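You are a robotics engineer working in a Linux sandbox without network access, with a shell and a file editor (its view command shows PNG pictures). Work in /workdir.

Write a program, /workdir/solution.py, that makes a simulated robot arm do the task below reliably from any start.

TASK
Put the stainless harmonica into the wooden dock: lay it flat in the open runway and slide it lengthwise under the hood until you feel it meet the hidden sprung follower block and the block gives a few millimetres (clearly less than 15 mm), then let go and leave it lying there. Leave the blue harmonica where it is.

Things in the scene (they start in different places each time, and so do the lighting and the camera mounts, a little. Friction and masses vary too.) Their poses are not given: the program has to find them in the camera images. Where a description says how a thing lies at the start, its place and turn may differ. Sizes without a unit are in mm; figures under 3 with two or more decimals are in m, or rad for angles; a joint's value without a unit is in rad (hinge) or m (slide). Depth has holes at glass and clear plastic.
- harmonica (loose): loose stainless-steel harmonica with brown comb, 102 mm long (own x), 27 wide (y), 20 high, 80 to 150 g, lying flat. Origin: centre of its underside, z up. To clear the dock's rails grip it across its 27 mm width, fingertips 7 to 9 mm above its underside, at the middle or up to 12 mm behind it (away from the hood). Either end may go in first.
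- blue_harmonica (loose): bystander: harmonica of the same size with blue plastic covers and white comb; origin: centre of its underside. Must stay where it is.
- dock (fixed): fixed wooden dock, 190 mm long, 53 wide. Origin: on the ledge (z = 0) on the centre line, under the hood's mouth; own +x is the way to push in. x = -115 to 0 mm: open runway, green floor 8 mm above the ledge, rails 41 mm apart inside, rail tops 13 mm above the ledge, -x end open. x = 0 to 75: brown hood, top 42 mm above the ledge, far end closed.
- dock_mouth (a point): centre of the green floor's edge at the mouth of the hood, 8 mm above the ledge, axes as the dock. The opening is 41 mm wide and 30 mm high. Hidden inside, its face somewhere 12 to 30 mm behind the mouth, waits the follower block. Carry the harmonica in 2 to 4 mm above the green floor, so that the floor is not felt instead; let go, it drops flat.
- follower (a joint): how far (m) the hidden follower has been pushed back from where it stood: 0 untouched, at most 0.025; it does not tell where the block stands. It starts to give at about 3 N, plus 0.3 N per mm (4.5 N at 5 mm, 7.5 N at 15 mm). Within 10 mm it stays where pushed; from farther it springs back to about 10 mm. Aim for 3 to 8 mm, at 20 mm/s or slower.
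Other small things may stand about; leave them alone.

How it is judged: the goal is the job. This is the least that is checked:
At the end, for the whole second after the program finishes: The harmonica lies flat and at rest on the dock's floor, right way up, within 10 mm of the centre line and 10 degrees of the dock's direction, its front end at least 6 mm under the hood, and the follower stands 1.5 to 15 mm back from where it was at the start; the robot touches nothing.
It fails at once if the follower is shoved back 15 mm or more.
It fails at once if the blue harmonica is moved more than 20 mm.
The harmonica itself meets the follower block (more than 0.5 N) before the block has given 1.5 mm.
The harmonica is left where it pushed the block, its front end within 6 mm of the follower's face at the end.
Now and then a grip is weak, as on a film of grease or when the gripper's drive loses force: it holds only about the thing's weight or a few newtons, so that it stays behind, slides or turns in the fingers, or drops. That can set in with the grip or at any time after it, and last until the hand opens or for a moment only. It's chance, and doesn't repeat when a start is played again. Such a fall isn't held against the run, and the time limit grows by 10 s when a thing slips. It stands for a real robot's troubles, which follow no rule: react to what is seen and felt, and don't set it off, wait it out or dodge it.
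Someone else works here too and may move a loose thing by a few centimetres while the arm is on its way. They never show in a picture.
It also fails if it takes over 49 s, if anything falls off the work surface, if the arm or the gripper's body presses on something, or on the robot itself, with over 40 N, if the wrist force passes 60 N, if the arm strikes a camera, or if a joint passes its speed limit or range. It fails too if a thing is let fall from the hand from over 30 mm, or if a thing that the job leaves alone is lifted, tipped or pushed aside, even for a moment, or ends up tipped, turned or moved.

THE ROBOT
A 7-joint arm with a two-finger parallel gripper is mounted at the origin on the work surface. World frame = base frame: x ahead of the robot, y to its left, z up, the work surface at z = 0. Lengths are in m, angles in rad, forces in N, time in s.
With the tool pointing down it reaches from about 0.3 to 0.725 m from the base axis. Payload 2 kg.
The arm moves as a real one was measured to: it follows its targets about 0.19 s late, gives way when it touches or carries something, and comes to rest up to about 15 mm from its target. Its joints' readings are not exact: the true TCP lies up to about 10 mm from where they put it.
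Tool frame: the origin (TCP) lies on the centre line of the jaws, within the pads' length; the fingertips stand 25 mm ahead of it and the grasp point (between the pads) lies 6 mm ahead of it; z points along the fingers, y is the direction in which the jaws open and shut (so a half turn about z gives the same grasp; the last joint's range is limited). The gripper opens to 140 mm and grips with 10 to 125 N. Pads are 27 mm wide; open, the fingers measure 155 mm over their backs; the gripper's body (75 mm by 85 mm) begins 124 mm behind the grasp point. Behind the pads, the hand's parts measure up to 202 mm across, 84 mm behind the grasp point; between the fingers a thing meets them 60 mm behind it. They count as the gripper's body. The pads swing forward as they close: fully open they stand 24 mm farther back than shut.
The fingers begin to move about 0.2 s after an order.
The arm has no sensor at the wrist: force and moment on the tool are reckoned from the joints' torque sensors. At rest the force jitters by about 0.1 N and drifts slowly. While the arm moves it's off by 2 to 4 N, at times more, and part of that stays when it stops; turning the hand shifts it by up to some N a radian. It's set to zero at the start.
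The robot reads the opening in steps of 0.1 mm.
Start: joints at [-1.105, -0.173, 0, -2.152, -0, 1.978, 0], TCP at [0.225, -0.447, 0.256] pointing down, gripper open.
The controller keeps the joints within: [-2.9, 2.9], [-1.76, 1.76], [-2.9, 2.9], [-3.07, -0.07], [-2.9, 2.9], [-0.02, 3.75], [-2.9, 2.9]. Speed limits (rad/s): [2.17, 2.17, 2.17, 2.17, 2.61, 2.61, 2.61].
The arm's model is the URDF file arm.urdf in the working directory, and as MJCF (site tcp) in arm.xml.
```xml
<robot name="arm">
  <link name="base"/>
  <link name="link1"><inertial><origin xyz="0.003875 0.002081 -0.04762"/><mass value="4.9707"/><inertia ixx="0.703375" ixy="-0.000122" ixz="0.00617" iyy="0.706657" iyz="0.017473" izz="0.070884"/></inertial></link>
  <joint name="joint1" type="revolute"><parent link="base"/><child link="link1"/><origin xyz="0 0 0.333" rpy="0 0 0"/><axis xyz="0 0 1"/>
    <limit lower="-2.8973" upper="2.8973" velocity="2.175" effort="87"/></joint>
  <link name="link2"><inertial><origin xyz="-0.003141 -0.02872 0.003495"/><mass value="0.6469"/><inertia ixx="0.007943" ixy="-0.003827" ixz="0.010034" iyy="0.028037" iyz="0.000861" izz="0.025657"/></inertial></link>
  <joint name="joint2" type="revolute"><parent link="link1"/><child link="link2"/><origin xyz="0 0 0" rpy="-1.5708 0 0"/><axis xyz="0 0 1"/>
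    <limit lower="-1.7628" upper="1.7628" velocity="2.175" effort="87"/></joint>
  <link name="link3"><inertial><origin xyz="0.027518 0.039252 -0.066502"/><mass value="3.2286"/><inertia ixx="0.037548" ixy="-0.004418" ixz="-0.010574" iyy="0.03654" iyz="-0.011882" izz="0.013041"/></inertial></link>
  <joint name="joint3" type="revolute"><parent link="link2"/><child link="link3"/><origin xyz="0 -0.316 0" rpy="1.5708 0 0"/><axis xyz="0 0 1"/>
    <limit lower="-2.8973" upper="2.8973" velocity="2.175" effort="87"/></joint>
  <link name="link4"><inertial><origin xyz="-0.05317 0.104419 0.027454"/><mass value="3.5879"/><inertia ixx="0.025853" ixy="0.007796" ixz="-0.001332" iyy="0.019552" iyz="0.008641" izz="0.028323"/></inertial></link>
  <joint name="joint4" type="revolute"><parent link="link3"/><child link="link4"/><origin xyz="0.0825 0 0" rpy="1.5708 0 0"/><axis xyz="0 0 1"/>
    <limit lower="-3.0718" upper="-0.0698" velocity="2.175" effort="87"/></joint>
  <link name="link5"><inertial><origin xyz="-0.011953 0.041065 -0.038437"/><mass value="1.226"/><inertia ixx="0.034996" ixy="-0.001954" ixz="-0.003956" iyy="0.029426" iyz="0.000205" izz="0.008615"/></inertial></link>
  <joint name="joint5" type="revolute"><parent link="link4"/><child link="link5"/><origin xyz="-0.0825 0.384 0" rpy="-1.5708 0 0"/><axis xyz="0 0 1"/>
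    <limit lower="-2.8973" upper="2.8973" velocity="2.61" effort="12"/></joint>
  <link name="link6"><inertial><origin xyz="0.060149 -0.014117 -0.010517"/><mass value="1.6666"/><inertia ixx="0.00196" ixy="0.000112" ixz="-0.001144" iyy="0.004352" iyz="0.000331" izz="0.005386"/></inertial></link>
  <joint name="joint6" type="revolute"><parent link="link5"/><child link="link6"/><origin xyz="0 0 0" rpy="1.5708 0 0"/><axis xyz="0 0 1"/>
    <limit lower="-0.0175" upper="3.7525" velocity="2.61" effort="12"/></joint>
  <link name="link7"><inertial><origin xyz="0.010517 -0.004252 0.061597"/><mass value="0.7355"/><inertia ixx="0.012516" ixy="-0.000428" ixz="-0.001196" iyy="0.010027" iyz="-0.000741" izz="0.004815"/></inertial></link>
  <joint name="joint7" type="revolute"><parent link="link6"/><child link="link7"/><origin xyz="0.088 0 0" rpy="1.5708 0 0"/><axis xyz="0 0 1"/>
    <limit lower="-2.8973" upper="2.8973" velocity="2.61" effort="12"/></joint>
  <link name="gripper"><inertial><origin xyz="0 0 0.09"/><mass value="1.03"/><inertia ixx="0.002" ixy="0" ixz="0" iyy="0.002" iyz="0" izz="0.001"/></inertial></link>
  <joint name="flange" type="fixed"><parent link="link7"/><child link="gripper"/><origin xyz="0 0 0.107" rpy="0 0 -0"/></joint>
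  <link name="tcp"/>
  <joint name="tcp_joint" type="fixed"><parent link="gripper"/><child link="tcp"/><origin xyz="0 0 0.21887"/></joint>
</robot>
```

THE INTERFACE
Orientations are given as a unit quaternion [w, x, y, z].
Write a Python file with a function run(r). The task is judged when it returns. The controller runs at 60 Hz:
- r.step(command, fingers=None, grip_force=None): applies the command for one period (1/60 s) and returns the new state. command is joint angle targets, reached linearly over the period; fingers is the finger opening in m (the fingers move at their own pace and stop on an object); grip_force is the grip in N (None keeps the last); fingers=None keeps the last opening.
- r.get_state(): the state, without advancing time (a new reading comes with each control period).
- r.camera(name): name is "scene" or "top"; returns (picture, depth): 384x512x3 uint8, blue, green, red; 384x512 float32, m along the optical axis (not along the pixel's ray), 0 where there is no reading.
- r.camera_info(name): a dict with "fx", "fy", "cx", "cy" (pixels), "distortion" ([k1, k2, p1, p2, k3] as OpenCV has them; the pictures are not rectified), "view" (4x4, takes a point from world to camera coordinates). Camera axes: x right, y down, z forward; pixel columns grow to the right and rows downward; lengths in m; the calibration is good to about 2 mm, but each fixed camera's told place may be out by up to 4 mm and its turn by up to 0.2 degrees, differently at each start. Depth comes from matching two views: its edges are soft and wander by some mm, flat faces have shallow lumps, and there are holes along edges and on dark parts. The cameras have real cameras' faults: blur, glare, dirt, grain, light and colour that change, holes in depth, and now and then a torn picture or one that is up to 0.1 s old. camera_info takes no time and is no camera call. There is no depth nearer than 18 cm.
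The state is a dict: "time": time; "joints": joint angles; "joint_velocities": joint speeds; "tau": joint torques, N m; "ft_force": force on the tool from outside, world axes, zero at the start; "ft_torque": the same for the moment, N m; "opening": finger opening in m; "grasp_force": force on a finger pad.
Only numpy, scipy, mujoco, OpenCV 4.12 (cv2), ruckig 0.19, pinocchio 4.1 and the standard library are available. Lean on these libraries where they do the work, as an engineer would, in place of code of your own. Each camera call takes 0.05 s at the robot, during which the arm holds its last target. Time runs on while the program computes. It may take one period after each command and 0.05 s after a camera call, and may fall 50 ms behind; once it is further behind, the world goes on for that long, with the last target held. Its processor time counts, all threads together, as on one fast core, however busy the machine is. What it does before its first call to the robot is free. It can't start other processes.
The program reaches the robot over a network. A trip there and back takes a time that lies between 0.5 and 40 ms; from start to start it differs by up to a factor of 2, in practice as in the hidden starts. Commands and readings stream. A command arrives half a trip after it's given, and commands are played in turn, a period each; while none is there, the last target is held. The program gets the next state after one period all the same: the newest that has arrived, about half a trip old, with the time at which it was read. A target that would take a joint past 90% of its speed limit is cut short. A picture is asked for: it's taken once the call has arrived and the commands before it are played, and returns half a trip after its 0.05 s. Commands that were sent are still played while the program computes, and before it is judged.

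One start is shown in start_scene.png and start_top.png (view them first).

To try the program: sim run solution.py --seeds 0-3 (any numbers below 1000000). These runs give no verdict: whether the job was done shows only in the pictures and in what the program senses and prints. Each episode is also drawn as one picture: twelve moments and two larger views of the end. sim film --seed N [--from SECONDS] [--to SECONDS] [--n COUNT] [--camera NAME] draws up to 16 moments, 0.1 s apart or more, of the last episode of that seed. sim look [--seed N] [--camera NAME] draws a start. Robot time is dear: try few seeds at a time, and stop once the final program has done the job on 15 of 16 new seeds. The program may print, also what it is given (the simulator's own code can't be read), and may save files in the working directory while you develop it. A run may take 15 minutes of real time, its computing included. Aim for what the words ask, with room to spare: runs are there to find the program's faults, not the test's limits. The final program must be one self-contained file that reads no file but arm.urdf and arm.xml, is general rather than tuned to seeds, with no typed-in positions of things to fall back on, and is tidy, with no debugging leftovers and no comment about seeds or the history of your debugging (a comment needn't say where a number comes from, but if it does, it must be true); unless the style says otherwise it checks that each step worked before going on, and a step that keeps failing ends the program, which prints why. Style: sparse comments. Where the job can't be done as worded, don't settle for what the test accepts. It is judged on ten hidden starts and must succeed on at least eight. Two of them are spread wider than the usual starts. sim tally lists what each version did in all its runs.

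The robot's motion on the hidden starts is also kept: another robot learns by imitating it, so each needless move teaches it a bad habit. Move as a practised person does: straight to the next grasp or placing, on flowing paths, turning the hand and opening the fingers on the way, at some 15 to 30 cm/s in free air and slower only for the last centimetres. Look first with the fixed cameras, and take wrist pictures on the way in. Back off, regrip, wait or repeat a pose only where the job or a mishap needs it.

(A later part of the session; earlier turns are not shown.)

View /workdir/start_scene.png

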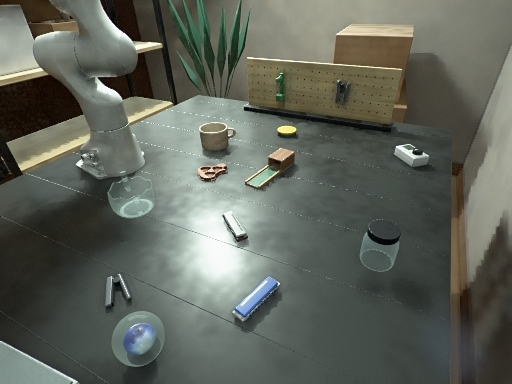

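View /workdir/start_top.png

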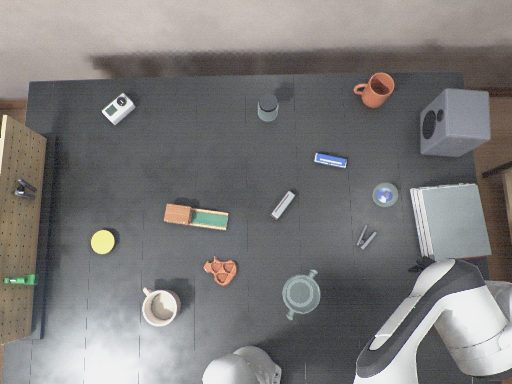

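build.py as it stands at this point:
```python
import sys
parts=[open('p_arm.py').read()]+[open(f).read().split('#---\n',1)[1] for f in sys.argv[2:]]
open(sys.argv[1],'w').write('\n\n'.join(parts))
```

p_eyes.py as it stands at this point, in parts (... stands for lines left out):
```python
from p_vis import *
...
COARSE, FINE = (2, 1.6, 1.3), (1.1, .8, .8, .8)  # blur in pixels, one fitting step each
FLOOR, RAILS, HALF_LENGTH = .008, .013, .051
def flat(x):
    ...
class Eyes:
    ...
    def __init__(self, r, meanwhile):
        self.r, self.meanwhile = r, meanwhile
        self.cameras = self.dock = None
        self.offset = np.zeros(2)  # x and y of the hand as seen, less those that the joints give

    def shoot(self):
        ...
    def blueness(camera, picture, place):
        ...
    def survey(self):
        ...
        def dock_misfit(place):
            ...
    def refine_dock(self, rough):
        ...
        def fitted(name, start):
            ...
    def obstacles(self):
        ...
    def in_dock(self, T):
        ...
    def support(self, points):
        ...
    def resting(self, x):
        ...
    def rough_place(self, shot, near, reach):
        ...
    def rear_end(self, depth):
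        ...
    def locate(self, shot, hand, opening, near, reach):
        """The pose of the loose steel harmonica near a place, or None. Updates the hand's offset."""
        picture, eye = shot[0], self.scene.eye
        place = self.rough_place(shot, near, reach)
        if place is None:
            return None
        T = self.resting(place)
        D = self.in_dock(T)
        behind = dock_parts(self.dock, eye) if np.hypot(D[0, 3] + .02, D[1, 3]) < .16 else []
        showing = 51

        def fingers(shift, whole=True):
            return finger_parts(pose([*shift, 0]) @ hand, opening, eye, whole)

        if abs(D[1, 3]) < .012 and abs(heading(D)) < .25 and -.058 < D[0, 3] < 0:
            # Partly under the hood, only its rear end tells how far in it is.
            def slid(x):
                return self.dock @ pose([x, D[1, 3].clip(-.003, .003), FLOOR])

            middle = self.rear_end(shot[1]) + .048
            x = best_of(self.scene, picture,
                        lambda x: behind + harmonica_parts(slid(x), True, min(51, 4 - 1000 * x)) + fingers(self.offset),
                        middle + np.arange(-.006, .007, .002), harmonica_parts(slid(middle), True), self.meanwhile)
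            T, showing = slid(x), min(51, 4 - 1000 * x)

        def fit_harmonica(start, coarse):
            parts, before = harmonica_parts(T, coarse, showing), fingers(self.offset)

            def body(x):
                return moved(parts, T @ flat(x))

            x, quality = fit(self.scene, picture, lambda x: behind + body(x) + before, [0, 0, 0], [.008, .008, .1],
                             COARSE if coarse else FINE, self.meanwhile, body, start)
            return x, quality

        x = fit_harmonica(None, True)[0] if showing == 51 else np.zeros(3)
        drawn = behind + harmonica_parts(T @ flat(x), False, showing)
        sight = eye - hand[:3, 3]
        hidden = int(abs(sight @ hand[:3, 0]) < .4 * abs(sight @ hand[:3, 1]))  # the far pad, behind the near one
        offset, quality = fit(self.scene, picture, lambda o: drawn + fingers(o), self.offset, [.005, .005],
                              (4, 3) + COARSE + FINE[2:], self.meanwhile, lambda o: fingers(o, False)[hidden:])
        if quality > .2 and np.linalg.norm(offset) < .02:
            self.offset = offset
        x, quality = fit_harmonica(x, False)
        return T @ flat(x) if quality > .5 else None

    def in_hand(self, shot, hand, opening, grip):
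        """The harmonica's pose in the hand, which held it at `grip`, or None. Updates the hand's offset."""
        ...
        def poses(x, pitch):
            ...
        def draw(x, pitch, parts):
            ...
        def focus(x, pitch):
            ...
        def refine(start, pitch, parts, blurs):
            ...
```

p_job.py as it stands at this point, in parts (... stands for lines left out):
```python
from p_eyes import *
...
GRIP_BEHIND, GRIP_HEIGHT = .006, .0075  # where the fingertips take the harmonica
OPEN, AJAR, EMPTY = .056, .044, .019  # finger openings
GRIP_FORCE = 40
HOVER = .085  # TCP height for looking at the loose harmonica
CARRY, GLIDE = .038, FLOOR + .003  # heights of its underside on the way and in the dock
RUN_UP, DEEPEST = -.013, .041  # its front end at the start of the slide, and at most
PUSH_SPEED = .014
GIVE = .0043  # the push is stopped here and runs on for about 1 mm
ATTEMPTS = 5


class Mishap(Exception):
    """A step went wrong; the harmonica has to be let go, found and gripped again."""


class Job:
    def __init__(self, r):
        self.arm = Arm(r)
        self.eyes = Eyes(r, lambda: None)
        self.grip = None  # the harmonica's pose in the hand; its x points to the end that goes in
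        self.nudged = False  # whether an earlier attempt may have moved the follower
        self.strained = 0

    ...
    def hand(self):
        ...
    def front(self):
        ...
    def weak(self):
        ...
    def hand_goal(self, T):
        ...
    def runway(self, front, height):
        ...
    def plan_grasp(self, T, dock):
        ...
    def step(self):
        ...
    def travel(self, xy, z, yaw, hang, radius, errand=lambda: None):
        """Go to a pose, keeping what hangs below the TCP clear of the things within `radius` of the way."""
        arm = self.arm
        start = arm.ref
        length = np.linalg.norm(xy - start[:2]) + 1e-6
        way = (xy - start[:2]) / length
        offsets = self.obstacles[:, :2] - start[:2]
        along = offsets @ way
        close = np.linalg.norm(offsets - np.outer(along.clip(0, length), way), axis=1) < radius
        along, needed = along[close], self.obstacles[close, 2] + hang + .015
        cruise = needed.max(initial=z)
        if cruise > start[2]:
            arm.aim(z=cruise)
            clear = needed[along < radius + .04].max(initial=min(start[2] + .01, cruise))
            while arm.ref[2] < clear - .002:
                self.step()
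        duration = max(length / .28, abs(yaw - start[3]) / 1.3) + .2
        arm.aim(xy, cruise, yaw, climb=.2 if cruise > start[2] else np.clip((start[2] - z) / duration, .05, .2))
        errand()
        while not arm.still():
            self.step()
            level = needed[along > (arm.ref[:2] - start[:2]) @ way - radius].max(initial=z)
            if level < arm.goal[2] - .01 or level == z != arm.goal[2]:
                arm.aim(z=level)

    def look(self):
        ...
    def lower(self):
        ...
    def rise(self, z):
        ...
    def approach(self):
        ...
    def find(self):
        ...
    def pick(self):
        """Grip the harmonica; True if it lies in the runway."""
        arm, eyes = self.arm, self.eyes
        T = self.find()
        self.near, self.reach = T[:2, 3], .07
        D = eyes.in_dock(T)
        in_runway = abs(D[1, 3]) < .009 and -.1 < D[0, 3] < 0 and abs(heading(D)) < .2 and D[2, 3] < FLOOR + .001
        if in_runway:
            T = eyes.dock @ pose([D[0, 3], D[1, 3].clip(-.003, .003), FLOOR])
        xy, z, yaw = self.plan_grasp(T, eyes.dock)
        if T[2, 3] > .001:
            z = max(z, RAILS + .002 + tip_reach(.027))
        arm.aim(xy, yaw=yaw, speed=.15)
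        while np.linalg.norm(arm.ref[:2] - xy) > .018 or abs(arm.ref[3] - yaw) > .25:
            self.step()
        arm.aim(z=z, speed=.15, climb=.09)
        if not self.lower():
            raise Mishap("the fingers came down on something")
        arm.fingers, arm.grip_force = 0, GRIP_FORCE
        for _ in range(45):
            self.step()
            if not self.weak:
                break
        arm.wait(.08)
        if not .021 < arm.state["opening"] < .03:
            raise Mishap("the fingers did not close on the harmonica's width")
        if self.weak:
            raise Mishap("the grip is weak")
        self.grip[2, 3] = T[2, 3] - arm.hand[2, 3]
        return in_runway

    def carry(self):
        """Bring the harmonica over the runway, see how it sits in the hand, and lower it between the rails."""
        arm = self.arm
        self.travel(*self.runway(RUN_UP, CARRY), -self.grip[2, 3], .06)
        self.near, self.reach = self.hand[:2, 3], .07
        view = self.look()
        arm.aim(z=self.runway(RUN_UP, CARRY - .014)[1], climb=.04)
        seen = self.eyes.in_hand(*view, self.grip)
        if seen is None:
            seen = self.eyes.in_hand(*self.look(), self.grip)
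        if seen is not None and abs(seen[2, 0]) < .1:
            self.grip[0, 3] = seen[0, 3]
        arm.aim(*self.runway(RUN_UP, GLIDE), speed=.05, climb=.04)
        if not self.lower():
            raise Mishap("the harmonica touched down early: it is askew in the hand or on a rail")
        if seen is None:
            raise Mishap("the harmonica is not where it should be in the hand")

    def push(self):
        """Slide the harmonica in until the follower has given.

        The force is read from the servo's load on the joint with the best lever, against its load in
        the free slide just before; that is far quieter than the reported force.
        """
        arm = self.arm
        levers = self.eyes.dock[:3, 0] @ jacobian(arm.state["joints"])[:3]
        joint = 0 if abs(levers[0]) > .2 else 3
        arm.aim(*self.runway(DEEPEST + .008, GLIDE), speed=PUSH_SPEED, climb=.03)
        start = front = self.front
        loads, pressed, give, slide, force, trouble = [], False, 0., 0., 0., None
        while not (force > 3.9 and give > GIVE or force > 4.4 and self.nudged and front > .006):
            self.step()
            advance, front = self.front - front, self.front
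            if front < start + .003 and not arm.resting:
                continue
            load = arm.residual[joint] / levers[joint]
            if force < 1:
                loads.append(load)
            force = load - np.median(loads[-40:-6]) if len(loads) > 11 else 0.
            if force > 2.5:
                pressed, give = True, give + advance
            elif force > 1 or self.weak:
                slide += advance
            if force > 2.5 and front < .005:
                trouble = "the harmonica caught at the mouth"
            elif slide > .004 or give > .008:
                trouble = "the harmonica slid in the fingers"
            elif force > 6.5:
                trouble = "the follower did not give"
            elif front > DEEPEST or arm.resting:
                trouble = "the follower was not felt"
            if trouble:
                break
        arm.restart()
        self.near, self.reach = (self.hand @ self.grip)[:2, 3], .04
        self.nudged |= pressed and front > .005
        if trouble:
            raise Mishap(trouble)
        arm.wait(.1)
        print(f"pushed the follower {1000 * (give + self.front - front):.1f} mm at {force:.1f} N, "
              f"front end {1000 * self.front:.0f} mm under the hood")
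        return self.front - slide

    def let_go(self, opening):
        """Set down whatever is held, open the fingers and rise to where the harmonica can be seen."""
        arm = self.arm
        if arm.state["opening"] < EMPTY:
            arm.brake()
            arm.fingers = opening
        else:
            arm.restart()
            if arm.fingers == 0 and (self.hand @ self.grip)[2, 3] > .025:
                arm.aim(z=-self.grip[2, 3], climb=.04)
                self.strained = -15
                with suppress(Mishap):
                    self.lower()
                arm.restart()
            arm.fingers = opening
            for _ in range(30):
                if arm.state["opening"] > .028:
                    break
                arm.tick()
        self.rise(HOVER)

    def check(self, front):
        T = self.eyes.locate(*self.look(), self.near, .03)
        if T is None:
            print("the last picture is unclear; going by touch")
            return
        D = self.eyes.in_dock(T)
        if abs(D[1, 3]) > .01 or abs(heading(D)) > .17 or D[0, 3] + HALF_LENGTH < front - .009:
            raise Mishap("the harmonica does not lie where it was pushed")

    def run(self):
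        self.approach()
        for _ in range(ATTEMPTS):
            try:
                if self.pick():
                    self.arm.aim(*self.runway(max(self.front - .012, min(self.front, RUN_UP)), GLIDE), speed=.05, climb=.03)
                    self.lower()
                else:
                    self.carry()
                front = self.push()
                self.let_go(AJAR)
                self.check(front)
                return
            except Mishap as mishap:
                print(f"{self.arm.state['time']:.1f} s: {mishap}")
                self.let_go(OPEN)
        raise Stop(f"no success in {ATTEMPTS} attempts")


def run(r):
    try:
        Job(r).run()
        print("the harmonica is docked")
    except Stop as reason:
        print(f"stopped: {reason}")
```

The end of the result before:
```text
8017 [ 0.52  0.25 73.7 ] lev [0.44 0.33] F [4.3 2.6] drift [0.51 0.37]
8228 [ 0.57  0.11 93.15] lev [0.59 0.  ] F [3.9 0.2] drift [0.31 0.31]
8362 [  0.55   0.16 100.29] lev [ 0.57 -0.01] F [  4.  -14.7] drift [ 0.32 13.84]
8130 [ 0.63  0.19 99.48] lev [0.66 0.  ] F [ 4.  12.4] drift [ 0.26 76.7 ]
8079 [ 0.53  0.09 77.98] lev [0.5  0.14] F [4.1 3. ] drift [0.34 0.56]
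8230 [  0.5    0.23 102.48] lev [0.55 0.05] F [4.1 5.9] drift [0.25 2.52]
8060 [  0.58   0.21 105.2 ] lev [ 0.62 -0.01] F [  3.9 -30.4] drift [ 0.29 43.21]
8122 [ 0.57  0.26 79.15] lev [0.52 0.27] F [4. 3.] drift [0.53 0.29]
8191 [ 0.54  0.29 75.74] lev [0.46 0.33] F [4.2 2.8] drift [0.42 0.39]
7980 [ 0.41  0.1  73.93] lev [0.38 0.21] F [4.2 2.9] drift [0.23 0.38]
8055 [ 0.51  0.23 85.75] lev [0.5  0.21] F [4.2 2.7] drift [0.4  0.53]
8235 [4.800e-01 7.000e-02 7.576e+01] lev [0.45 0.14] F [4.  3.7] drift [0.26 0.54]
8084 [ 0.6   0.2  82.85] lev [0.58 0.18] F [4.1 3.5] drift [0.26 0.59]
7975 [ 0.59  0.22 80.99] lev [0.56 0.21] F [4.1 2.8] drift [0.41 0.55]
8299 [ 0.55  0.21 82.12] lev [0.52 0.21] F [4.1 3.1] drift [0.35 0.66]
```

```bash
cd /workdir; export OMP_NUM_THREADS=1 OPENBLAS_NUM_THREADS=1
python - <<'E'
s=open('p_eyes.py').read()
s=s.replace('''        x, quality = fit_harmonica(x, False)
        return T @ flat(x) if quality > .5 else None
''','''        x, quality = fit_harmonica(x, False)
        if middle is not None:
            x[0] = (x[0] + middle - self.in_dock(T)[0, 3]) / 2
        return T @ flat(x) if quality > .5 else None
''').replace("        showing = 51\n","        middle, showing = None, 51\n").replace("if showing == 51 else","if middle is None else")
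s=s.replace("self.cameras = self.dock = None","self.cameras = self.scene = self.shots = self.clouds = self.blue = self.dock = None")
open('p_eyes.py','w').write(s)
s=open('p_job.py').read()
s=s.replace("class Mishap(Exception)","class Mishap(Stop)")
s=s.replace("start[2] + .01, cruise","start[2] + .014, cruise")
s=s.replace('''        start = front = self.front
''','''        for _ in range(20):
            self.step()
        front = self.front
''').replace('''            if front < start + .003 and not arm.resting:
                continue
''','')
s=s.replace('''"""Grip the harmonica; True if it lies in the runway."""''','''"""Grip the harmonica; returns whether it lay in the runway, and whether it lay aslant."""''')
s=s.replace("        return in_runway\n","        return in_runway, abs(T[2, 0]) > .06\n")
s=s.replace("def carry(self):","def carry(self, aslant):").replace('''        if seen is not None and abs(seen[2, 0]) < .1:
''','''        straight = not aslant and seen is not None and abs(seen[2, 0]) < .1
        if straight:
''').replace('''        if seen is None:
            raise Mishap("the harmonica is not where it should be in the hand")''','''        if aslant or seen is None:
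            raise Mishap("the harmonica does not sit straight in the hand")''').replace("        straight = not aslant and seen is not None and abs(seen[2, 0]) < .1\n        if straight:\n","        if seen is not None and abs(seen[2, 0]) < .1:\n")
s=s.replace('''                if self.pick():
                    self.arm.aim(*self.runway(max(self.front - .012, min(self.front, RUN_UP)), GLIDE), speed=.05, climb=.03)
                    self.lower()
                else:
                    self.carry()
''','''                in_runway, aslant = self.pick()
                if in_runway:
                    self.draw_back()
                else:
                    self.carry(aslant)
''').replace('''    def push(self):''','''    def draw_back(self):
        """After a new grip in the runway: lift off the floor, with a short free run before the follower."""
        front = np.clip(RUN_UP, self.front - .013, self.front)
        self.arm.aim(*self.runway(front, GLIDE), speed=.05, climb=.03)
        self.lower()

    def push(self):''')
s=s.replace('''        if abs(D[1, 3]) > .01 or abs(heading(D)) > .17 or D[0, 3] + HALF_LENGTH < front - .009:
''','''        depth = D[0, 3] + HALF_LENGTH
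        print(f"seen {1000 * depth:.0f} mm under the hood, {1000 * D[1, 3]:.1f} mm off the centre line, "
              f"turned {np.degrees(heading(D)):.1f} degrees")
        if abs(D[1, 3]) > .01 or abs(heading(D)) > .17 or depth < front - .008:
''')
s=s.replace("        self.strained = 0\n","        self.strained = 0  # periods for which the force on the hand has been high\n        self.near = self.reach = None  # where to look for the harmonica, and how far around\n        self.obstacles = None\n",1)
s=s.replace("                self.strained = -15\n","                self.strained = -15  # time for the force to ease\n")
s=s.replace('''                trouble = "the follower was not felt"
            if trouble:
                break
''','''                trouble = "the follower was not felt"
''').replace('''        while not (force > 3.9 and give > GIVE or force > 4.4 and self.nudged and front > .006):
''','''        # The follower resists with 3 N + 0.3 N/mm, so after an earlier push the force tells where it stands.
        while not (trouble or force > 3.9 and give > GIVE or force > 4.4 and self.nudged and front > .006):
''')
s=s.replace('''        print("the harmonica is docked")''','''        print("the harmonica is docked")''')
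open('p_job.py','w').write(s)
E
python build.py solution.py p_vis.py p_eyes.py p_job.py; awk 'length>120{print FILENAME": "FNR}' solution.py; wc -l solution.py; sed -n '150,520p' solution.py
```

```bash
cd /workdir; sed -n '520,900p' solution.py
```

```text
solution.py: 232
solution.py: 412
956 solution.py
        urge = v_ref + .05 * a_ref + 3 * error
        self.friction += .4 * (.9 * FRICTION * np.clip(urge / .004, -1, 1) - self.friction)
        torque = self.inertial(q_ref, v_ref, a_ref) + damping @ v_ref + self.friction + BIAS
        self.command = q_ref + self.integral + .4 * error + np.linalg.solve(stiffness, torque)
        self.state = self.r.step(self.command, self.fingers, self.grip_force)
        self.ticked = time.process_time()

        self.commands.append(self.command)
        self.readings.append(self.state["joints"])
        a, b, c = self.readings
        v, acc = (c - a) / (2 * DT), (a - 2 * b + c) / DT ** 2
        load = stiffness @ (self.commands[0] - b) - damping @ v - self.inertial(b, v, acc)
        self.residual += .4 * (load - self.residual)

    @staticmethod
    def inertial(q, v, a):
        return pin.rnea(MODEL, DATA, q, v, a) - pin.computeGeneralizedGravity(MODEL, DATA, q)

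    def keep_moving(self):
        """To be called often during long computations, so that the arm stays on its path."""
        if time.process_time() - self.ticked > .008:
            self.tick()

    def brake(self):
        goal = self.ref + .25 * np.array(self.inp.current_velocity)
        self.aim(goal[:2], goal[2], goal[3])

    def arrived(self):
        miss = self.hand[:3, 3] - self.goal[:3]
        return self.resting > 20 or self.resting > 1 and np.hypot(*miss[:2]) < .002 and miss[2] < .001

    def still(self):
        speed = np.linalg.norm(jacobian(self.q_ref)[:3] @ (self.readings[2] - self.readings[0])) / (2 * DT)
        return self.resting > 20 or self.resting > DELAY and speed < .008

    def wait(self, seconds):
        for _ in range(round(seconds / DT)):
            self.tick()


CORNERS = np.array([[x, y, z] for x in (0, 1) for y in (0, 1) for z in (0, 1)])
FACES = np.array([[0, 1, 3, 2], [4, 6, 7, 5], [0, 4, 5, 1], [2, 3, 7, 6], [0, 2, 6, 4], [1, 5, 7, 3]])


def box(x, y, z):
    """The corners of a box, from its extents in mm."""
    low, high = np.sort([x, y, z]).T / 1000
    return low + CORNERS * (high - low)


def near_side(T, eye):
    return 1 if (eye - T[:3, 3]) @ T[:3, 1] > 0 else -1


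# A drawing is a list of parts, back to front: (pose, boxes, one colour for all faces?).
def moved(parts, T):
    return [(T, boxes, plain) for _, boxes, plain in parts]


def dock_parts(T, eye):
    return [(T, DOCK_BOXES[near_side(T, eye)], False)]


def harmonica_parts(T, coarse=False, front=51):
    """The harmonica, cut off `front` mm ahead of its middle."""
    cover, stripe = (-46, min(46, front)), (-34.5, min(34.5, front))
    lid = (T, np.array([box(cover, (-12, 12), (19.9, 20))]), True)
    body = np.array([box(cover, (-12, 12), (0, 5.5)), box((-51, front), (-13.5, 13.5), (5.5, 13.5)),
                     box(cover, (-12, 12), (13.5, 19.9))])
    stripes = np.array([box(stripe, (4 * side, 7 * side), (20, 20.1)) for side in (-1, 1)])
    return [(T, body, coarse), lid] + ([] if coarse else [(T, stripes, False)])


def tip_reach(opening):
    """How far the fingertips stand ahead of the TCP; the pads swing back as they open."""
    return .025 - .1 * (np.cos(.05) - np.sqrt(1 - (opening / .2 - .05) ** 2))


def finger_parts(T, opening, eye, whole=True):
    """The far and the near finger, or only the thin ends of their pads."""
    gap, tip = opening * 500, 3 - tip_reach(opening) * 1000  # they look 3 mm shorter than they feel
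    shapes = [(13.5, 7.5, 0, 65), (11, 13, 33, 65), (17, 27, 65, 100)] if whole else [(13.5, 7.5, 0, 33)]
    return [(T, np.array([box((-w, w), (side * gap, side * (gap + t)), (tip + a, tip + b)) for w, t, a, b in shapes]), True)
            for side in (-near_side(T, eye), near_side(T, eye))]


DOCK_BOXES = {s: np.array([
    box((-115, 75), (-26.5, 26.5), (0, 7.9)), box((-115, 0), (-20.5, 20.5), (7.9, 8)),
    box((20, 75), (-20.5, 20.5), (8, 38)), box((0, 75), (-26.5 * s, -20.5 * s), (8, 38)),
    box((0, 75), (20.5 * s, 26.5 * s), (8, 38)), box((0, 75), (-26.5, 26.5), (38, 42)),
    box((-115, 0), (-26.5 * s, -20.5 * s), (8, 13)), box((-115, 0), (20.5 * s, 26.5 * s), (8, 13))]) for s in (-1, 1)}


class Camera:
    """A fixed camera; its world frame is levelled on the work surface seen in the first picture."""

    def __init__(self, info, depth):
        self.focal, self.centre = np.array([info["fx"], info["fy"]]), np.array([info["cx"], info["cy"]])
        self.distortion = np.asarray(info["distortion"])
        rows, cols = depth.shape
        seen = ((np.dstack(np.meshgrid(np.arange(cols), np.arange(rows))) - self.centre) / self.focal).astype("f4")
        ideal = 2 * seen - self.distort(seen) if self.distortion.any() else seen
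        self.rays = np.dstack([ideal, np.ones(depth.shape)]).astype("f4")
        self.to_world = np.linalg.inv(info["view"])
        P = self.points(depth)[::3, ::3][depth[::3, ::3] > 0]
        P = P[(np.abs(P[:, 0] - .52) < .28) & (np.abs(P[:, 1]) < .42) & (np.abs(P[:, 2]) < .02)]
        A, plane = np.c_[P[:, :2] - [.52, 0], np.ones(len(P))], [0, 0, np.median(P[:, 2])]
        for band in (.008, .006):
            flat = np.abs(P[:, 2] - A @ plane) < band
            plane = np.linalg.lstsq(A[flat], P[flat, 2], rcond=None)[0]
        level = pose([.52, 0, 0], 0, plane[0], -plane[1]) @ pose([-.52, 0, -plane[2]])
        self.to_world = level @ self.to_world
        self.view, self.eye = np.linalg.inv(self.to_world), self.to_world[:3, 3]

    def distort(self, p):
        k1, k2, p1, p2, k3 = self.distortion.tolist()
        x, y = p[..., 0], p[..., 1]
        rr = x * x + y * y
        k = 1 + rr * (k1 + rr * (k2 + rr * k3))
        return np.stack([x * k + 2 * p1 * x * y + p2 * (rr + 2 * x * x),
                         y * k + 2 * p2 * x * y + p1 * (rr + 2 * y * y)], -1)

    def project(self, points):
        p = apply(self.view, points)
        return self.distort(p[..., :2] / p[..., 2:]) * self.focal + self.centre

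    def points(self, depth):
        return cv2.transform(self.rays * depth[..., None], self.to_world[:3])

    def cloud(self, depth, ceiling):
        P = self.points(depth).reshape(-1, 3)
        return P.compress((depth.ravel() > 0) & (P[:, 2] > -.02) & (P[:, 2] < ceiling), axis=0)

    def colour(self, picture, T, x, y, z):
        """The mean colour, as shares of blue, green and red, of a level rectangle in frame T."""
        spots = [[a, b, z] for a in np.linspace(*x, 11) for b in np.linspace(*y, 5)]
        u = np.rint(self.project(apply(T, spots))).astype(int).clip(0, np.array(picture.shape[1::-1]) - 1)
        mean = picture[u[:, 1], u[:, 0]].mean(0) + 1
        return mean / mean.sum()


def band_pass(image, blur):
    return cv2.GaussianBlur(image, (0, 0), blur) - cv2.GaussianBlur(image, (0, 0), blur + 2)


class Window:
    """A patch of a picture around some parts, to compare drawings with."""
    SUBPIXELS = 3

    def __init__(self, camera, picture, parts, margin=11):
        pixels = np.concatenate([camera.project(apply(T, boxes)).reshape(-1, 2) for T, boxes, _ in parts])
        self.camera, limit = camera, np.array(picture.shape[1::-1])
        self.low = np.clip(pixels.min(0) - margin, 0, limit - 8).astype(int)
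        high = np.clip(pixels.max(0) + margin + 1, self.low + 8, limit).astype(int)
        self.size = tuple((high - self.low).tolist())
        self.patch = picture[self.low[1]:high[1], self.low[0]:high[0]].astype("f4")

    def labels(self, parts):
        corners, names = [], []
        for T, boxes, plain in parts:
            corners.append(apply(T, boxes))
            names += [len(names) + 1 + (0 if plain else i) for i in range(6 * len(boxes))]
        pixels = self.camera.project(np.concatenate(corners))
        quads = ((pixels - self.low + .5) * self.SUBPIXELS - .5)[:, FACES].reshape(-1, 4, 2)
        a, b = quads[:, 2] - quads[:, 0], quads[:, 3] - quads[:, 1]
        facing = a[:, 0] * b[:, 1] < a[:, 1] * b[:, 0]
        quads = np.rint(quads * 16).astype("i4")
        image = np.zeros((self.size[1] * self.SUBPIXELS, self.size[0] * self.SUBPIXELS), "u1")
        for i in np.flatnonzero(facing).tolist():
            cv2.fillConvexPoly(image, quads[i], names[i], cv2.LINE_8, 4)
        return image

    def shrink(self, image):
        return cv2.resize(image, self.size, interpolation=cv2.INTER_AREA)

    def paint(self, parts, palette):
        return self.shrink(cv2.LUT(cv2.cvtColor(self.labels(parts), cv2.COLOR_GRAY2BGR), palette))

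    def attend(self, parts, blur):
        """From now on, compare only the pixels near these parts, at this blur."""
        reach = 2 * round(1.5 * blur) + 3
        self.near = cv2.dilate(self.shrink(self.labels(parts)), np.ones((reach, reach), "u1")) > 0
        self.blur = blur
        self.seen = self.detail(self.patch)

    def detail(self, image):
        return band_pass(image, self.blur)[self.near]

    def compare(self, parts):
        """Give each face its best-fitting colour; returns the share of the contrast that is then explained."""
        labels = self.labels(parts)
        used = np.flatnonzero(np.bincount(labels.ravel(), minlength=2)[1:]) + 1
        if not len(used) or not self.near.any():
            return 0.
        self.basis = A = np.array([self.detail(self.shrink((labels == k).astype("f4"))) for k in used]).T
        weight = np.ones((len(A), 1), "f4")
        for _ in range(2):
            self.solver = np.linalg.solve((A * weight).T @ A + .08 * np.eye(len(used)), (A * weight).T)
            colours = self.solver @ self.seen
            self.miss = self.seen - A @ colours
            size = (self.miss ** 2).mean(1, keepdims=True)
            noise = np.median(size) + .3
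            weight = 1 / (1 + size / (6 * noise))
        self.trust = np.sqrt(weight / (40 * noise)) / self.blur
        self.palette = np.zeros((256, 1, 3), "f4")
        self.palette[used, 0] = colours
        return 1 - size.sum() / ((self.seen ** 2).mean(1).sum() + 1e-6)


def best_of(camera, picture, draw, options, focus, meanwhile):
    """The option whose drawing best explains the pixels near the parts `focus`."""
    window = Window(camera, picture, focus)
    window.attend(focus, 1.2)

    def quality(option):
        meanwhile()
        return window.compare(draw(option))

    return max(options, key=quality)


def fit(camera, picture, draw, prior, spread, blurs, meanwhile, focus=None, start=None):
    """Adjust x by Gauss-Newton steps, one per blur, until the drawing draw(x) matches the picture.

    Only pixels near the parts focus(x) count. Returns x and the share of their contrast that is explained.
    """
    prior, spread, focus = np.array(prior, float), np.array(spread, float), focus or draw
    x = prior.copy() if start is None else np.array(start, float)
    window = Window(camera, picture, focus(x))
    steps = np.diag(np.where(spread > .02, .02, .001))  # the wide spreads are those of angles
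    for blur in blurs:
        window.attend(focus(x), blur)
        quality = window.compare(draw(x))
        if quality == 0:
            break
        J = []
        for h in steps:
            meanwhile()
            change = window.paint(draw(x + h), window.palette) - window.paint(draw(x - h), window.palette)
            J.append(window.detail(change) / (2 * h.max()))
        J = ((J - window.basis @ (window.solver @ J)) * window.trust).reshape(len(x), -1)
        pull = J @ (window.miss * window.trust).ravel() + (prior - x) / spread ** 2
        x += np.linalg.solve(J @ J.T + np.diag(spread ** -2), pull)
        meanwhile()
    return x, quality


HARMONICA_RELIEF = ([(-.049, .049, .018)], .013)
DOCK_RELIEF = ([(-.115, 0, .0095), (0, .075, .04)], .0265)


def match_relief(points, relief, centre, reach, cell, yaws, meanwhile, count=1):
    """The best places for a height profile among the points: (misfit, x, y, yaw), where bare table scores 1."""
    spans, half_width = relief
    n = int((reach + .14) / cell)
    size = 2 * n + 1
    col, row = (np.rint((points[:, i] - centre[i]) / cell).astype(int) + n for i in (0, 1))
    inside = (col >= 0) & (col < size) & (row >= 0) & (row < size)
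    index = (row * size + col)[inside]
    total, weight = (cv2.GaussianBlur(np.bincount(index, w, size * size).reshape(size, size).astype("f4"), (0, 0),
                                      .0025 / cell) for w in (points[inside, 2].clip(-.005, .06), None))
    height = total / (weight + 1e-3)
    length, width = (np.arange(-k, k + 1) * cell for k in (int((.012 - spans[0][0]) / cell), int((half_width + .012) / cell)))
    along = sum(h * np.clip((np.minimum(length - a, b - length)) / .006 + .5, 0, 1) for a, b, h in spans)
    across = np.clip((half_width - np.abs(width)) / .006 + .5, 0, 1)
    footprint = (length < spans[-1][1] + .012) * 1., np.ones(len(width))
    energy = (along @ along) * (across @ across)
    outside = np.hypot(*np.mgrid[-n:n + 1, -n:n + 1]) * cell > reach
    found = []
    for yaw in yaws:
        turn = cv2.getRotationMatrix2D((n, n), np.degrees(yaw), 1)
        H = cv2.warpAffine(height, turn, (size, size))
        misfit = 1 + (cv2.sepFilter2D(H * H, -1, *footprint) - 2 * cv2.sepFilter2D(H, -1, along, across)) / energy
        misfit[outside] = 9
        meanwhile()
        for _ in range(count):
            best, _, at, _ = cv2.minMaxLoc(misfit)
            cv2.circle(misfit, at, int(.03 / cell), 9, -1)
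            found.append((best, *(centre + turn[:, :2].T @ (np.array(at) - n) * cell), yaw))
    kept = []
    for place in sorted(found):
        if all(np.hypot(place[1] - k[1], place[2] - k[2]) > .035 for k in kept):
            kept.append(place)
    return np.array(kept[:count])


COARSE, FINE = (2, 1.6, 1.3), (1.1, .8, .8, .8)  # blur in pixels, one fitting step each
FLOOR, RAILS, HALF_LENGTH = .008, .013, .051


def flat(x):
    return pose([x[0], x[1], 0], x[2])


class Eyes:
    """Finds things. All poses are as the scene camera sees them, so that its errors cancel out."""

    def __init__(self, r, meanwhile):
        self.r, self.meanwhile = r, meanwhile
        self.cameras = self.scene = self.shots = self.clouds = self.blue = self.dock = None
        self.offset = np.zeros(2)  # x and y of the hand as seen, less those that the joints give

    def shoot(self):
        (a, depth_a), (b, depth_b) = self.r.camera("scene"), self.r.camera("scene")
        readings = (depth_a > 0).astype("f4") + (depth_b > 0)
        return cv2.addWeighted(a, .5, b, .5, 0), (depth_a + depth_b) / np.maximum(readings, 1)

    @staticmethod
    def blueness(camera, picture, place):
        blue, _, red = camera.colour(picture, flat(place[1:]), (-.04, .04), (-.007, .007), .02)
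        return (blue - red) / (blue + red)

    def survey(self):
        """Rough places (x, y, yaw) of the steel harmonica and of the dock, or None."""
        self.shots = {"top": self.r.camera("top"), "scene": self.shoot()}
        self.cameras = self.cameras or {n: Camera(self.r.camera_info(n), d) for n, (_, d) in self.shots.items()}
        self.scene = self.cameras["scene"]
        views = [(self.cameras[n], picture) for n, (picture, _) in self.shots.items()]
        self.clouds = {n: self.cameras[n].cloud(d, .2) for n, (_, d) in self.shots.items()}
        area = np.array([.45, 0]), .5

        def dock_misfit(place):
            T = flat(place[1:])
            floor = np.array([c.colour(p, T, (-.1, -.02), (-.01, .01), .008) for c, p in views])
            hood = np.array([c.colour(p, T, (.015, .06), (-.012, .012), .042) for c, p in views])
            green, brown = floor[:, 1] - floor[:, [0, 2]].mean(1), hood[:, 2] - hood[:, 0]
            return place[0] - 2 * (min(green.max(), .05) + min(brown.max(), .08))

        docks = match_relief(self.clouds["top"], DOCK_RELIEF, *area, .007, np.radians(np.arange(0, 360, 12)),
                             self.meanwhile, 4)
        dock = min(docks, key=dock_misfit)
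        if dock_misfit(dock) > .15:
            return None
        places = np.concatenate([match_relief(cloud, HARMONICA_RELIEF, *area, .005, np.radians(np.arange(0, 180, 15)),
                                              self.meanwhile, 3) for cloud in self.clouds.values()])
        places = places[places[:, 0] < .35]
        blue = np.array([max(self.blueness(*view, p) for view in views) > .12 for p in places], bool)
        self.blue = places[blue, 1:3]
        if blue.all():
            return None
        return min(places[~blue], key=lambda p: p[0])[1:], dock[1:]

    def refine_dock(self, rough):
        """Fit the dock in the survey's pictures; a doubtful fit counts only if the two cameras agree."""
        def fitted(name, start):
            camera = self.cameras[name]
            return fit(camera, self.shots[name][0], lambda x: dock_parts(flat(x), camera.eye), start,
                       [.01, .01, .1], (3, 3, 2.5) + COARSE + FINE, self.meanwhile)

        rough = match_relief(self.clouds["top"], DOCK_RELIEF, rough[:2], .02, .003,
                             rough[2] + np.radians(np.arange(-9, 10, 3)), self.meanwhile)[0, 1:]
        top, quality = fitted("top", rough)
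        start = top if quality > .6 else rough
        sight = np.r_[start[:2] - self.scene.eye[:2], 0]
        sight /= np.linalg.norm(sight)
        x, quality = max((fitted("scene", start + shift * sight) for shift in (-.005, .005)), key=lambda f: f[1])
        if quality > .75 or quality > .5 and np.linalg.norm((x - top)[:2]) < .02 and abs(x[2] - top[2]) < .03:
            self.dock = flat(x)

    def obstacles(self):
        """Points on things over 30 mm high in the survey; large holes in depth count as tall glass."""
        top, depth = self.cameras["top"], self.shots["top"][1]
        holes = cv2.morphologyEx((depth == 0).astype("u1"), cv2.MORPH_OPEN, np.ones((13, 13), "u1")) > 0
        rays = top.rays[holes][::5] @ top.to_world[:3, :3].T
        glass = top.eye + rays * ((.04 - top.eye[2]) / rays[:, 2:]) + [0, 0, .06]
        solid = top.cloud(cv2.medianBlur(depth, 3), .2)[::3]
        return np.r_[solid[solid[:, 2] > .03], glass]

    def in_dock(self, T):
        return np.linalg.inv(self.dock) @ T
```

```text

    def support(self, points):
        """The height of the runway or of the table under each point; NaN in and around the hood."""
        x, y, _ = apply(np.linalg.inv(self.dock), points).T
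        runway = np.select([np.abs(y) < .0205, np.abs(y) < .0265], [FLOOR, RAILS]) * ((x > -.115) & (x < 0))
        return np.where((x > -.004) & (x < .1) & (np.abs(y) < .038), np.nan, runway)

    def resting(self, x):
        """The pose in which the harmonica at (x, y, yaw) rests on the table and the dock."""
        spots = np.array([[a, b, 0] for a in np.linspace(-.046, .046, 17) for b in (-.011, 0, .011)])
        heights = np.nan_to_num(self.support(apply(flat(x), spots)), nan=FLOOR)
        slopes = np.mgrid[-10:11, -5:6].reshape(2, -1).T * [.025, .1]
        lifts = (heights - slopes @ spots[:, :2].T).max(1)
        best = np.argmin(lifts + np.abs(slopes) @ [.002, .0005])
        return pose([x[0], x[1], lifts[best]], x[2], -slopes[best, 0], slopes[best, 1])

    def rough_place(self, shot, near, reach):
        """Where (x, y, yaw) the depth picture shows the steel harmonica, or None."""
        points = self.scene.cloud(shot[1], .045)
        points = points[np.hypot(points[:, 0] - near[0], points[:, 1] - near[1]) < reach + .09]
        points[:, 2] -= self.support(points)
        places = match_relief(points[np.isfinite(points[:, 2])], HARMONICA_RELIEF, near, reach, .0035,
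                              np.radians(np.arange(0, 180, 7.5)), self.meanwhile, 2)
        misfits = [p[0] + 6 * max(self.blueness(self.scene, shot[0], p) - .05, 0)
                   + .4 * any(np.linalg.norm(p[1:3] - blue) < .022 for blue in self.blue) for p in places]
        if min(misfits) > .65:
            return None
        x, y, yaw = places[np.argmin(misfits), 1:]
        return x, y, heading(self.dock) + wrap(yaw - heading(self.dock), np.pi)

    def rear_end(self, depth):
        """Where along the dock the height in the runway steps up from the floor to the harmonica."""
        x, y, z = apply(np.linalg.inv(self.dock), self.scene.cloud(depth, .04)).T
        lane = (np.abs(y) < .01) & (x > -.125) & (x < -.02)
        ends = np.arange(-.11, -.05, .002)
        return ends[np.argmax([(z[lane & (x > end)] - FLOOR - .01).sum() for end in ends])]

    def locate(self, shot, hand, opening, near, reach):
        """The pose of the loose steel harmonica near a place, or None. Updates the hand's offset."""
        picture, eye = shot[0], self.scene.eye
        place = self.rough_place(shot, near, reach)
        if place is None:
            return None
        T = self.resting(place)
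        D = self.in_dock(T)
        behind = dock_parts(self.dock, eye) if np.hypot(D[0, 3] + .02, D[1, 3]) < .16 else []
        middle, showing = None, 51

        def fingers(shift, whole=True):
            return finger_parts(pose([*shift, 0]) @ hand, opening, eye, whole)

        if abs(D[1, 3]) < .012 and abs(heading(D)) < .25 and -.058 < D[0, 3] < 0:
            # Partly under the hood, only its rear end tells how far in it is.
            def slid(x):
                return self.dock @ pose([x, D[1, 3].clip(-.003, .003), FLOOR])

            middle = self.rear_end(shot[1]) + .048
            x = best_of(self.scene, picture,
                        lambda x: behind + harmonica_parts(slid(x), True, min(51, 4 - 1000 * x)) + fingers(self.offset),
                        middle + np.arange(-.006, .007, .002), harmonica_parts(slid(middle), True), self.meanwhile)
            T, showing = slid(x), min(51, 4 - 1000 * x)

        def fit_harmonica(start, coarse):
            parts, before = harmonica_parts(T, coarse, showing), fingers(self.offset)

            def body(x):
                return moved(parts, T @ flat(x))

            x, quality = fit(self.scene, picture, lambda x: behind + body(x) + before, [0, 0, 0], [.008, .008, .1],
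                             COARSE if coarse else FINE, self.meanwhile, body, start)
            return x, quality

        x = fit_harmonica(None, True)[0] if middle is None else np.zeros(3)
        drawn = behind + harmonica_parts(T @ flat(x), False, showing)
        sight = eye - hand[:3, 3]
        hidden = int(abs(sight @ hand[:3, 0]) < .4 * abs(sight @ hand[:3, 1]))  # the far pad, behind the near one
        offset, quality = fit(self.scene, picture, lambda o: drawn + fingers(o), self.offset, [.005, .005],
                              (4, 3) + COARSE + FINE[2:], self.meanwhile, lambda o: fingers(o, False)[hidden:])
        if quality > .2 and np.linalg.norm(offset) < .02:
            self.offset = offset
        x, quality = fit_harmonica(x, False)
        if middle is not None:
            x[0] = (x[0] + middle - self.in_dock(T)[0, 3]) / 2
        return T @ flat(x) if quality > .5 else None

    def in_hand(self, shot, hand, opening, grip):
        """The harmonica's pose in the hand, which held it at `grip`, or None. Updates the hand's offset."""
        picture, eye = shot[0], self.scene.eye
        behind, rough, body = dock_parts(self.dock, eye), harmonica_parts(grip, True), harmonica_parts(grip)
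        (far, near), tips = finger_parts(hand, opening, eye), finger_parts(hand, opening, eye, False)

        def poses(x, pitch):
            """x: the harmonica's shift in the world, and its slide along the fingers."""
            T = pose([x[0], x[1], 0]) @ hand
            return T @ pose([-x[2], 0, 0]), T @ pose([0, 0, -.019], 0, pitch) @ pose([0, 0, .019]) @ grip

        def draw(x, pitch, parts):
            H, T = poses(x, pitch)
            return behind + moved([far], H) + moved(parts, T) + moved([near], H)

        def focus(x, pitch):
            H, T = poses(x, pitch)
            return moved(body[:1], T) + moved(tips, H)

        def refine(start, pitch, parts, blurs):
            return fit(self.scene, picture, lambda x: draw(x, pitch, parts), prior, [.005, .005, .004], blurs,
                       self.meanwhile, lambda x: focus(x, pitch), start)

        prior = [*self.offset, 0]
        options = [(refine(prior, 0, rough, COARSE)[0], 0)] + [(prior, p) for p in (-.6, -.4, -.22, .22, .4, .6)]
        x, pitch = best_of(self.scene, picture, lambda option: draw(*option, rough), options,
                           [focus(*option)[0] for option in options], self.meanwhile)
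        x, quality = refine(x, pitch, body, FINE[1:])
        if quality < .4 or np.linalg.norm(x[:2] - self.offset) > .015:
            return None
        H, T = poses(x, pitch)
        if not pitch:
            self.offset = H[:2, 3] - hand[:2, 3]
        return np.linalg.inv(H) @ T


GRIP_BEHIND, GRIP_HEIGHT = .006, .0075  # where the fingertips take the harmonica
OPEN, AJAR, EMPTY = .056, .044, .019  # finger openings
GRIP_FORCE = 40
HOVER = .085  # TCP height for looking at the loose harmonica
CARRY, GLIDE = .038, FLOOR + .003  # heights of its underside on the way and in the dock
RUN_UP, DEEPEST = -.013, .041  # its front end at the start of the slide, and at most
PUSH_SPEED = .014
GIVE = .0043  # the push is stopped here and runs on for about 1 mm
ATTEMPTS = 5


class Mishap(Stop):
    """A step went wrong; the harmonica has to be let go, found and gripped again."""


class Job:
    def __init__(self, r):
        self.arm = Arm(r)
        self.eyes = Eyes(r, lambda: None)
        self.grip = None  # the harmonica's pose in the hand; its x points to the end that goes in
        self.nudged = False  # whether an earlier attempt may have moved the follower
        self.strained = 0  # periods for which the force on the hand has been high
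        self.near = self.reach = None  # where to look for the harmonica, and how far around
        self.obstacles = None

    @property
    def hand(self):
        return pose([*self.eyes.offset, 0]) @ self.arm.hand

    @property
    def front(self):
        """How far the harmonica's front end is under the hood."""
        return apply(self.eyes.in_dock(self.hand @ self.grip), [HALF_LENGTH, 0, 0])[0]

    @property
    def weak(self):
        return self.arm.state["grasp_force"] < .6 * GRIP_FORCE

    def hand_goal(self, T):
        """The arm's xy, z and yaw that put the gripped harmonica at T."""
        H = T @ np.linalg.inv(self.grip)
        yaw = self.arm.goal[3]
        return H[:2, 3] - self.eyes.offset, H[2, 3], yaw + wrap(heading(H) - yaw)

    def runway(self, front, height):
        return self.hand_goal(self.eyes.dock @ pose([front - HALF_LENGTH, 0, height]))

    def plan_grasp(self, T, dock):
        """Choose the end to go in and the hand's turn for the least turning; returns xy, z, yaw."""
        options = []
        for end in (heading(T), heading(T) + np.pi):
            turn = wrap(heading(dock) - end)
            for k in range(-4, 4):
                yaw = end + k * np.pi
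                wrist = np.arctan2(T[1, 3], T[0, 3]) - yaw, np.arctan2(dock[1, 3], dock[0, 3]) - yaw - turn
                if np.abs(wrist).max() < 2.6:
                    options.append((abs(yaw - self.arm.goal[3]) + 1.5 * abs(turn), end, yaw))
        _, end, yaw = min(options)
        hand = pose([-GRIP_BEHIND, 0, GRIP_HEIGHT + tip_reach(.027)], yaw - end)
        self.grip = np.linalg.inv(hand)
        H = pose(T[:3, 3], end) @ hand
        return H[:2, 3] - self.eyes.offset, H[2, 3], yaw

    def step(self):
        arm = self.arm
        arm.tick()
        self.strained = self.strained + 1 if np.linalg.norm(arm.state["ft_force"]) > 18 else 0
        if arm.fingers == 0 and arm.state["opening"] < EMPTY:
            self.near, self.reach = self.hand[:2, 3], .11
            raise Mishap("the harmonica slipped out of the fingers")
        if self.strained > 3:
            self.near, self.reach = self.hand[:2, 3], .11
            raise Mishap("the hand ran into something")

    def travel(self, xy, z, yaw, hang, radius, errand=lambda: None):
        """Go to a pose, keeping what hangs below the TCP clear of the things within `radius` of the way."""
        arm = self.arm
        start = arm.ref
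        length = np.linalg.norm(xy - start[:2]) + 1e-6
        way = (xy - start[:2]) / length
        offsets = self.obstacles[:, :2] - start[:2]
        along = offsets @ way
        close = np.linalg.norm(offsets - np.outer(along.clip(0, length), way), axis=1) < radius
        along, needed = along[close], self.obstacles[close, 2] + hang + .015
        cruise = needed.max(initial=z)
        if cruise > start[2]:
            arm.aim(z=cruise)
            clear = needed[along < radius + .04].max(initial=min(start[2] + .014, cruise))
            while arm.ref[2] < clear - .002:
                self.step()
        duration = max(length / .28, abs(yaw - start[3]) / 1.3) + .2
        arm.aim(xy, cruise, yaw, climb=.2 if cruise > start[2] else np.clip((start[2] - z) / duration, .05, .2))
        errand()
        while not arm.still():
            self.step()
            level = needed[along > (arm.ref[:2] - start[:2]) @ way - radius].max(initial=z)
            if level < arm.goal[2] - .01 or level == z != arm.goal[2]:
                arm.aim(z=level)

    def look(self):
        """A picture with the hand at rest, the hand's pose by the joints, and the opening."""
        shot, state = self.eyes.shoot(), self.arm.r.get_state()
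        return shot, hand_pose(state["joints"]), state["opening"]

    def lower(self):
        """Finish the move that is under way; False if something holds the hand up."""
        arm = self.arm
        resting = arm.state["ft_force"][2]
        while not arm.arrived():
            self.step()
            if arm.state["ft_force"][2] - resting > 6 and arm.hand[2, 3] > arm.goal[2] + .002:
                break
        return arm.hand[2, 3] < arm.goal[2] + .002

    def rise(self, z):
        self.arm.aim(z=z)
        while not self.arm.still():
            self.arm.tick()

    def approach(self):
        """Find both things, and fit the dock while the hand is on its way to the harmonica."""
        arm, eyes = self.arm, self.eyes
        for _ in range(3):
            found = eyes.survey()
            if found:
                break
        else:
            raise Stop("the steel harmonica and the dock are not both in sight")
        harmonica, dock = found
        eyes.meanwhile = arm.keep_moving
        self.obstacles = eyes.obstacles()
        self.near, self.reach = harmonica[:2], .07
        xy, _, yaw = self.plan_grasp(flat(harmonica), flat(dock))
        arm.fingers = OPEN
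        self.travel(xy, HOVER, yaw, .025, .05, lambda: eyes.refine_dock(dock))
        for _ in range(2):
            if eyes.dock is None:
                eyes.shots["scene"] = eyes.shoot()
                eyes.refine_dock(dock)
        if eyes.dock is None:
            raise Stop("the dock cannot be made out clearly")
        x, y, _ = apply(np.linalg.inv(eyes.dock), self.obstacles).T
        others = self.obstacles[(np.abs(x - .04) > .07) | (np.abs(y) > .05)]
        hood = [[x, y, .042] for x in (0, .037, .075) for y in (-.026, 0, .026)]
        self.obstacles = np.r_[others, apply(eyes.dock, hood)]

    def find(self):
        """Look at the harmonica from above it, already sinking toward it while the picture is worked on."""
        arm = self.arm
        for retry in range(3):
            view = self.look()
            if not retry:
                arm.aim(z=HOVER - .013, climb=.04)
            T = self.eyes.locate(*view, self.near, self.reach + .05 * retry)
            if T is not None:
                return T
            self.rise(HOVER + .04 * (retry + 1))
        raise Stop("the harmonica is not to be seen lying flat")

    def pick(self):
        """Grip the harmonica; returns whether it lay in the runway, and whether it lay aslant."""
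        arm, eyes = self.arm, self.eyes
        T = self.find()
        self.near, self.reach = T[:2, 3], .07
        D = eyes.in_dock(T)
        in_runway = abs(D[1, 3]) < .009 and -.1 < D[0, 3] < 0 and abs(heading(D)) < .2 and D[2, 3] < FLOOR + .001
        if in_runway:
            T = eyes.dock @ pose([D[0, 3], D[1, 3].clip(-.003, .003), FLOOR])
        xy, z, yaw = self.plan_grasp(T, eyes.dock)
        if T[2, 3] > .001:
            z = max(z, RAILS + .002 + tip_reach(.027))
        arm.aim(xy, yaw=yaw, speed=.15)
        while np.linalg.norm(arm.ref[:2] - xy) > .018 or abs(arm.ref[3] - yaw) > .25:
            self.step()
        arm.aim(z=z, speed=.15, climb=.09)
        if not self.lower():
            raise Mishap("the fingers came down on something")
        arm.fingers, arm.grip_force = 0, GRIP_FORCE
        for _ in range(45):
            self.step()
            if not self.weak:
                break
        arm.wait(.08)
        if not .021 < arm.state["opening"] < .03:
            raise Mishap("the fingers did not close on the harmonica's width")
        if self.weak:
            raise Mishap("the grip is weak")
        self.grip[2, 3] = T[2, 3] - arm.hand[2, 3]
        return in_runway, abs(T[2, 0]) > .06

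    def carry(self, aslant):
        """Bring the harmonica over the runway, see how it sits in the hand, and lower it between the rails."""
        arm = self.arm
        self.travel(*self.runway(RUN_UP, CARRY), -self.grip[2, 3], .06)
        self.near, self.reach = self.hand[:2, 3], .07
        view = self.look()
        arm.aim(z=self.runway(RUN_UP, CARRY - .014)[1], climb=.04)
        seen = self.eyes.in_hand(*view, self.grip)
        if seen is None:
            seen = self.eyes.in_hand(*self.look(), self.grip)
        if seen is not None and abs(seen[2, 0]) < .1:
            self.grip[0, 3] = seen[0, 3]
        arm.aim(*self.runway(RUN_UP, GLIDE), speed=.05, climb=.04)
        if not self.lower():
            raise Mishap("the harmonica touched down early: it is askew in the hand or on a rail")
        if aslant or seen is None:
            raise Mishap("the harmonica does not sit straight in the hand")

    def draw_back(self):
        """After a new grip in the runway: lift off the floor, with a short free run before the follower."""
        front = np.clip(RUN_UP, self.front - .013, self.front)
        self.arm.aim(*self.runway(front, GLIDE), speed=.05, climb=.03)
        self.lower()

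    def push(self):
        """Slide the harmonica in until the follower has given.

        The force is read from the servo's load on the joint with the best lever, against its load in
        the free slide just before; that is far quieter than the reported force.
        """
        arm = self.arm
        levers = self.eyes.dock[:3, 0] @ jacobian(arm.state["joints"])[:3]
        joint = 0 if abs(levers[0]) > .2 else 3
        arm.aim(*self.runway(DEEPEST + .008, GLIDE), speed=PUSH_SPEED, climb=.03)
        for _ in range(20):
            self.step()
        front = self.front
        loads, pressed, give, slide, force, trouble = [], False, 0., 0., 0., None
        # The follower resists with 3 N + 0.3 N/mm, so after an earlier push the force tells where it stands.
        while not (trouble or force > 3.9 and give > GIVE or force > 4.4 and self.nudged and front > .006):
            self.step()
            advance, front = self.front - front, self.front
            load = arm.residual[joint] / levers[joint]
            if force < 1:
                loads.append(load)
            force = load - np.median(loads[-40:-6]) if len(loads) > 11 else 0.
            if force > 2.5:
                pressed, give = True, give + advance
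            elif force > 1 or self.weak:
                slide += advance
            if force > 2.5 and front < .005:
                trouble = "the harmonica caught at the mouth"
            elif slide > .004 or give > .008:
                trouble = "the harmonica slid in the fingers"
            elif force > 6.5:
                trouble = "the follower did not give"
            elif front > DEEPEST or arm.resting:
                trouble = "the follower was not felt"
        arm.restart()
        self.near, self.reach = (self.hand @ self.grip)[:2, 3], .04
        self.nudged |= pressed and front > .005
        if trouble:
            raise Mishap(trouble)
        arm.wait(.1)
        print(f"pushed the follower {1000 * (give + self.front - front):.1f} mm at {force:.1f} N, "
              f"front end {1000 * self.front:.0f} mm under the hood")
        return self.front - slide

    def let_go(self, opening):
        """Set down whatever is held, open the fingers and rise to where the harmonica can be seen."""
```

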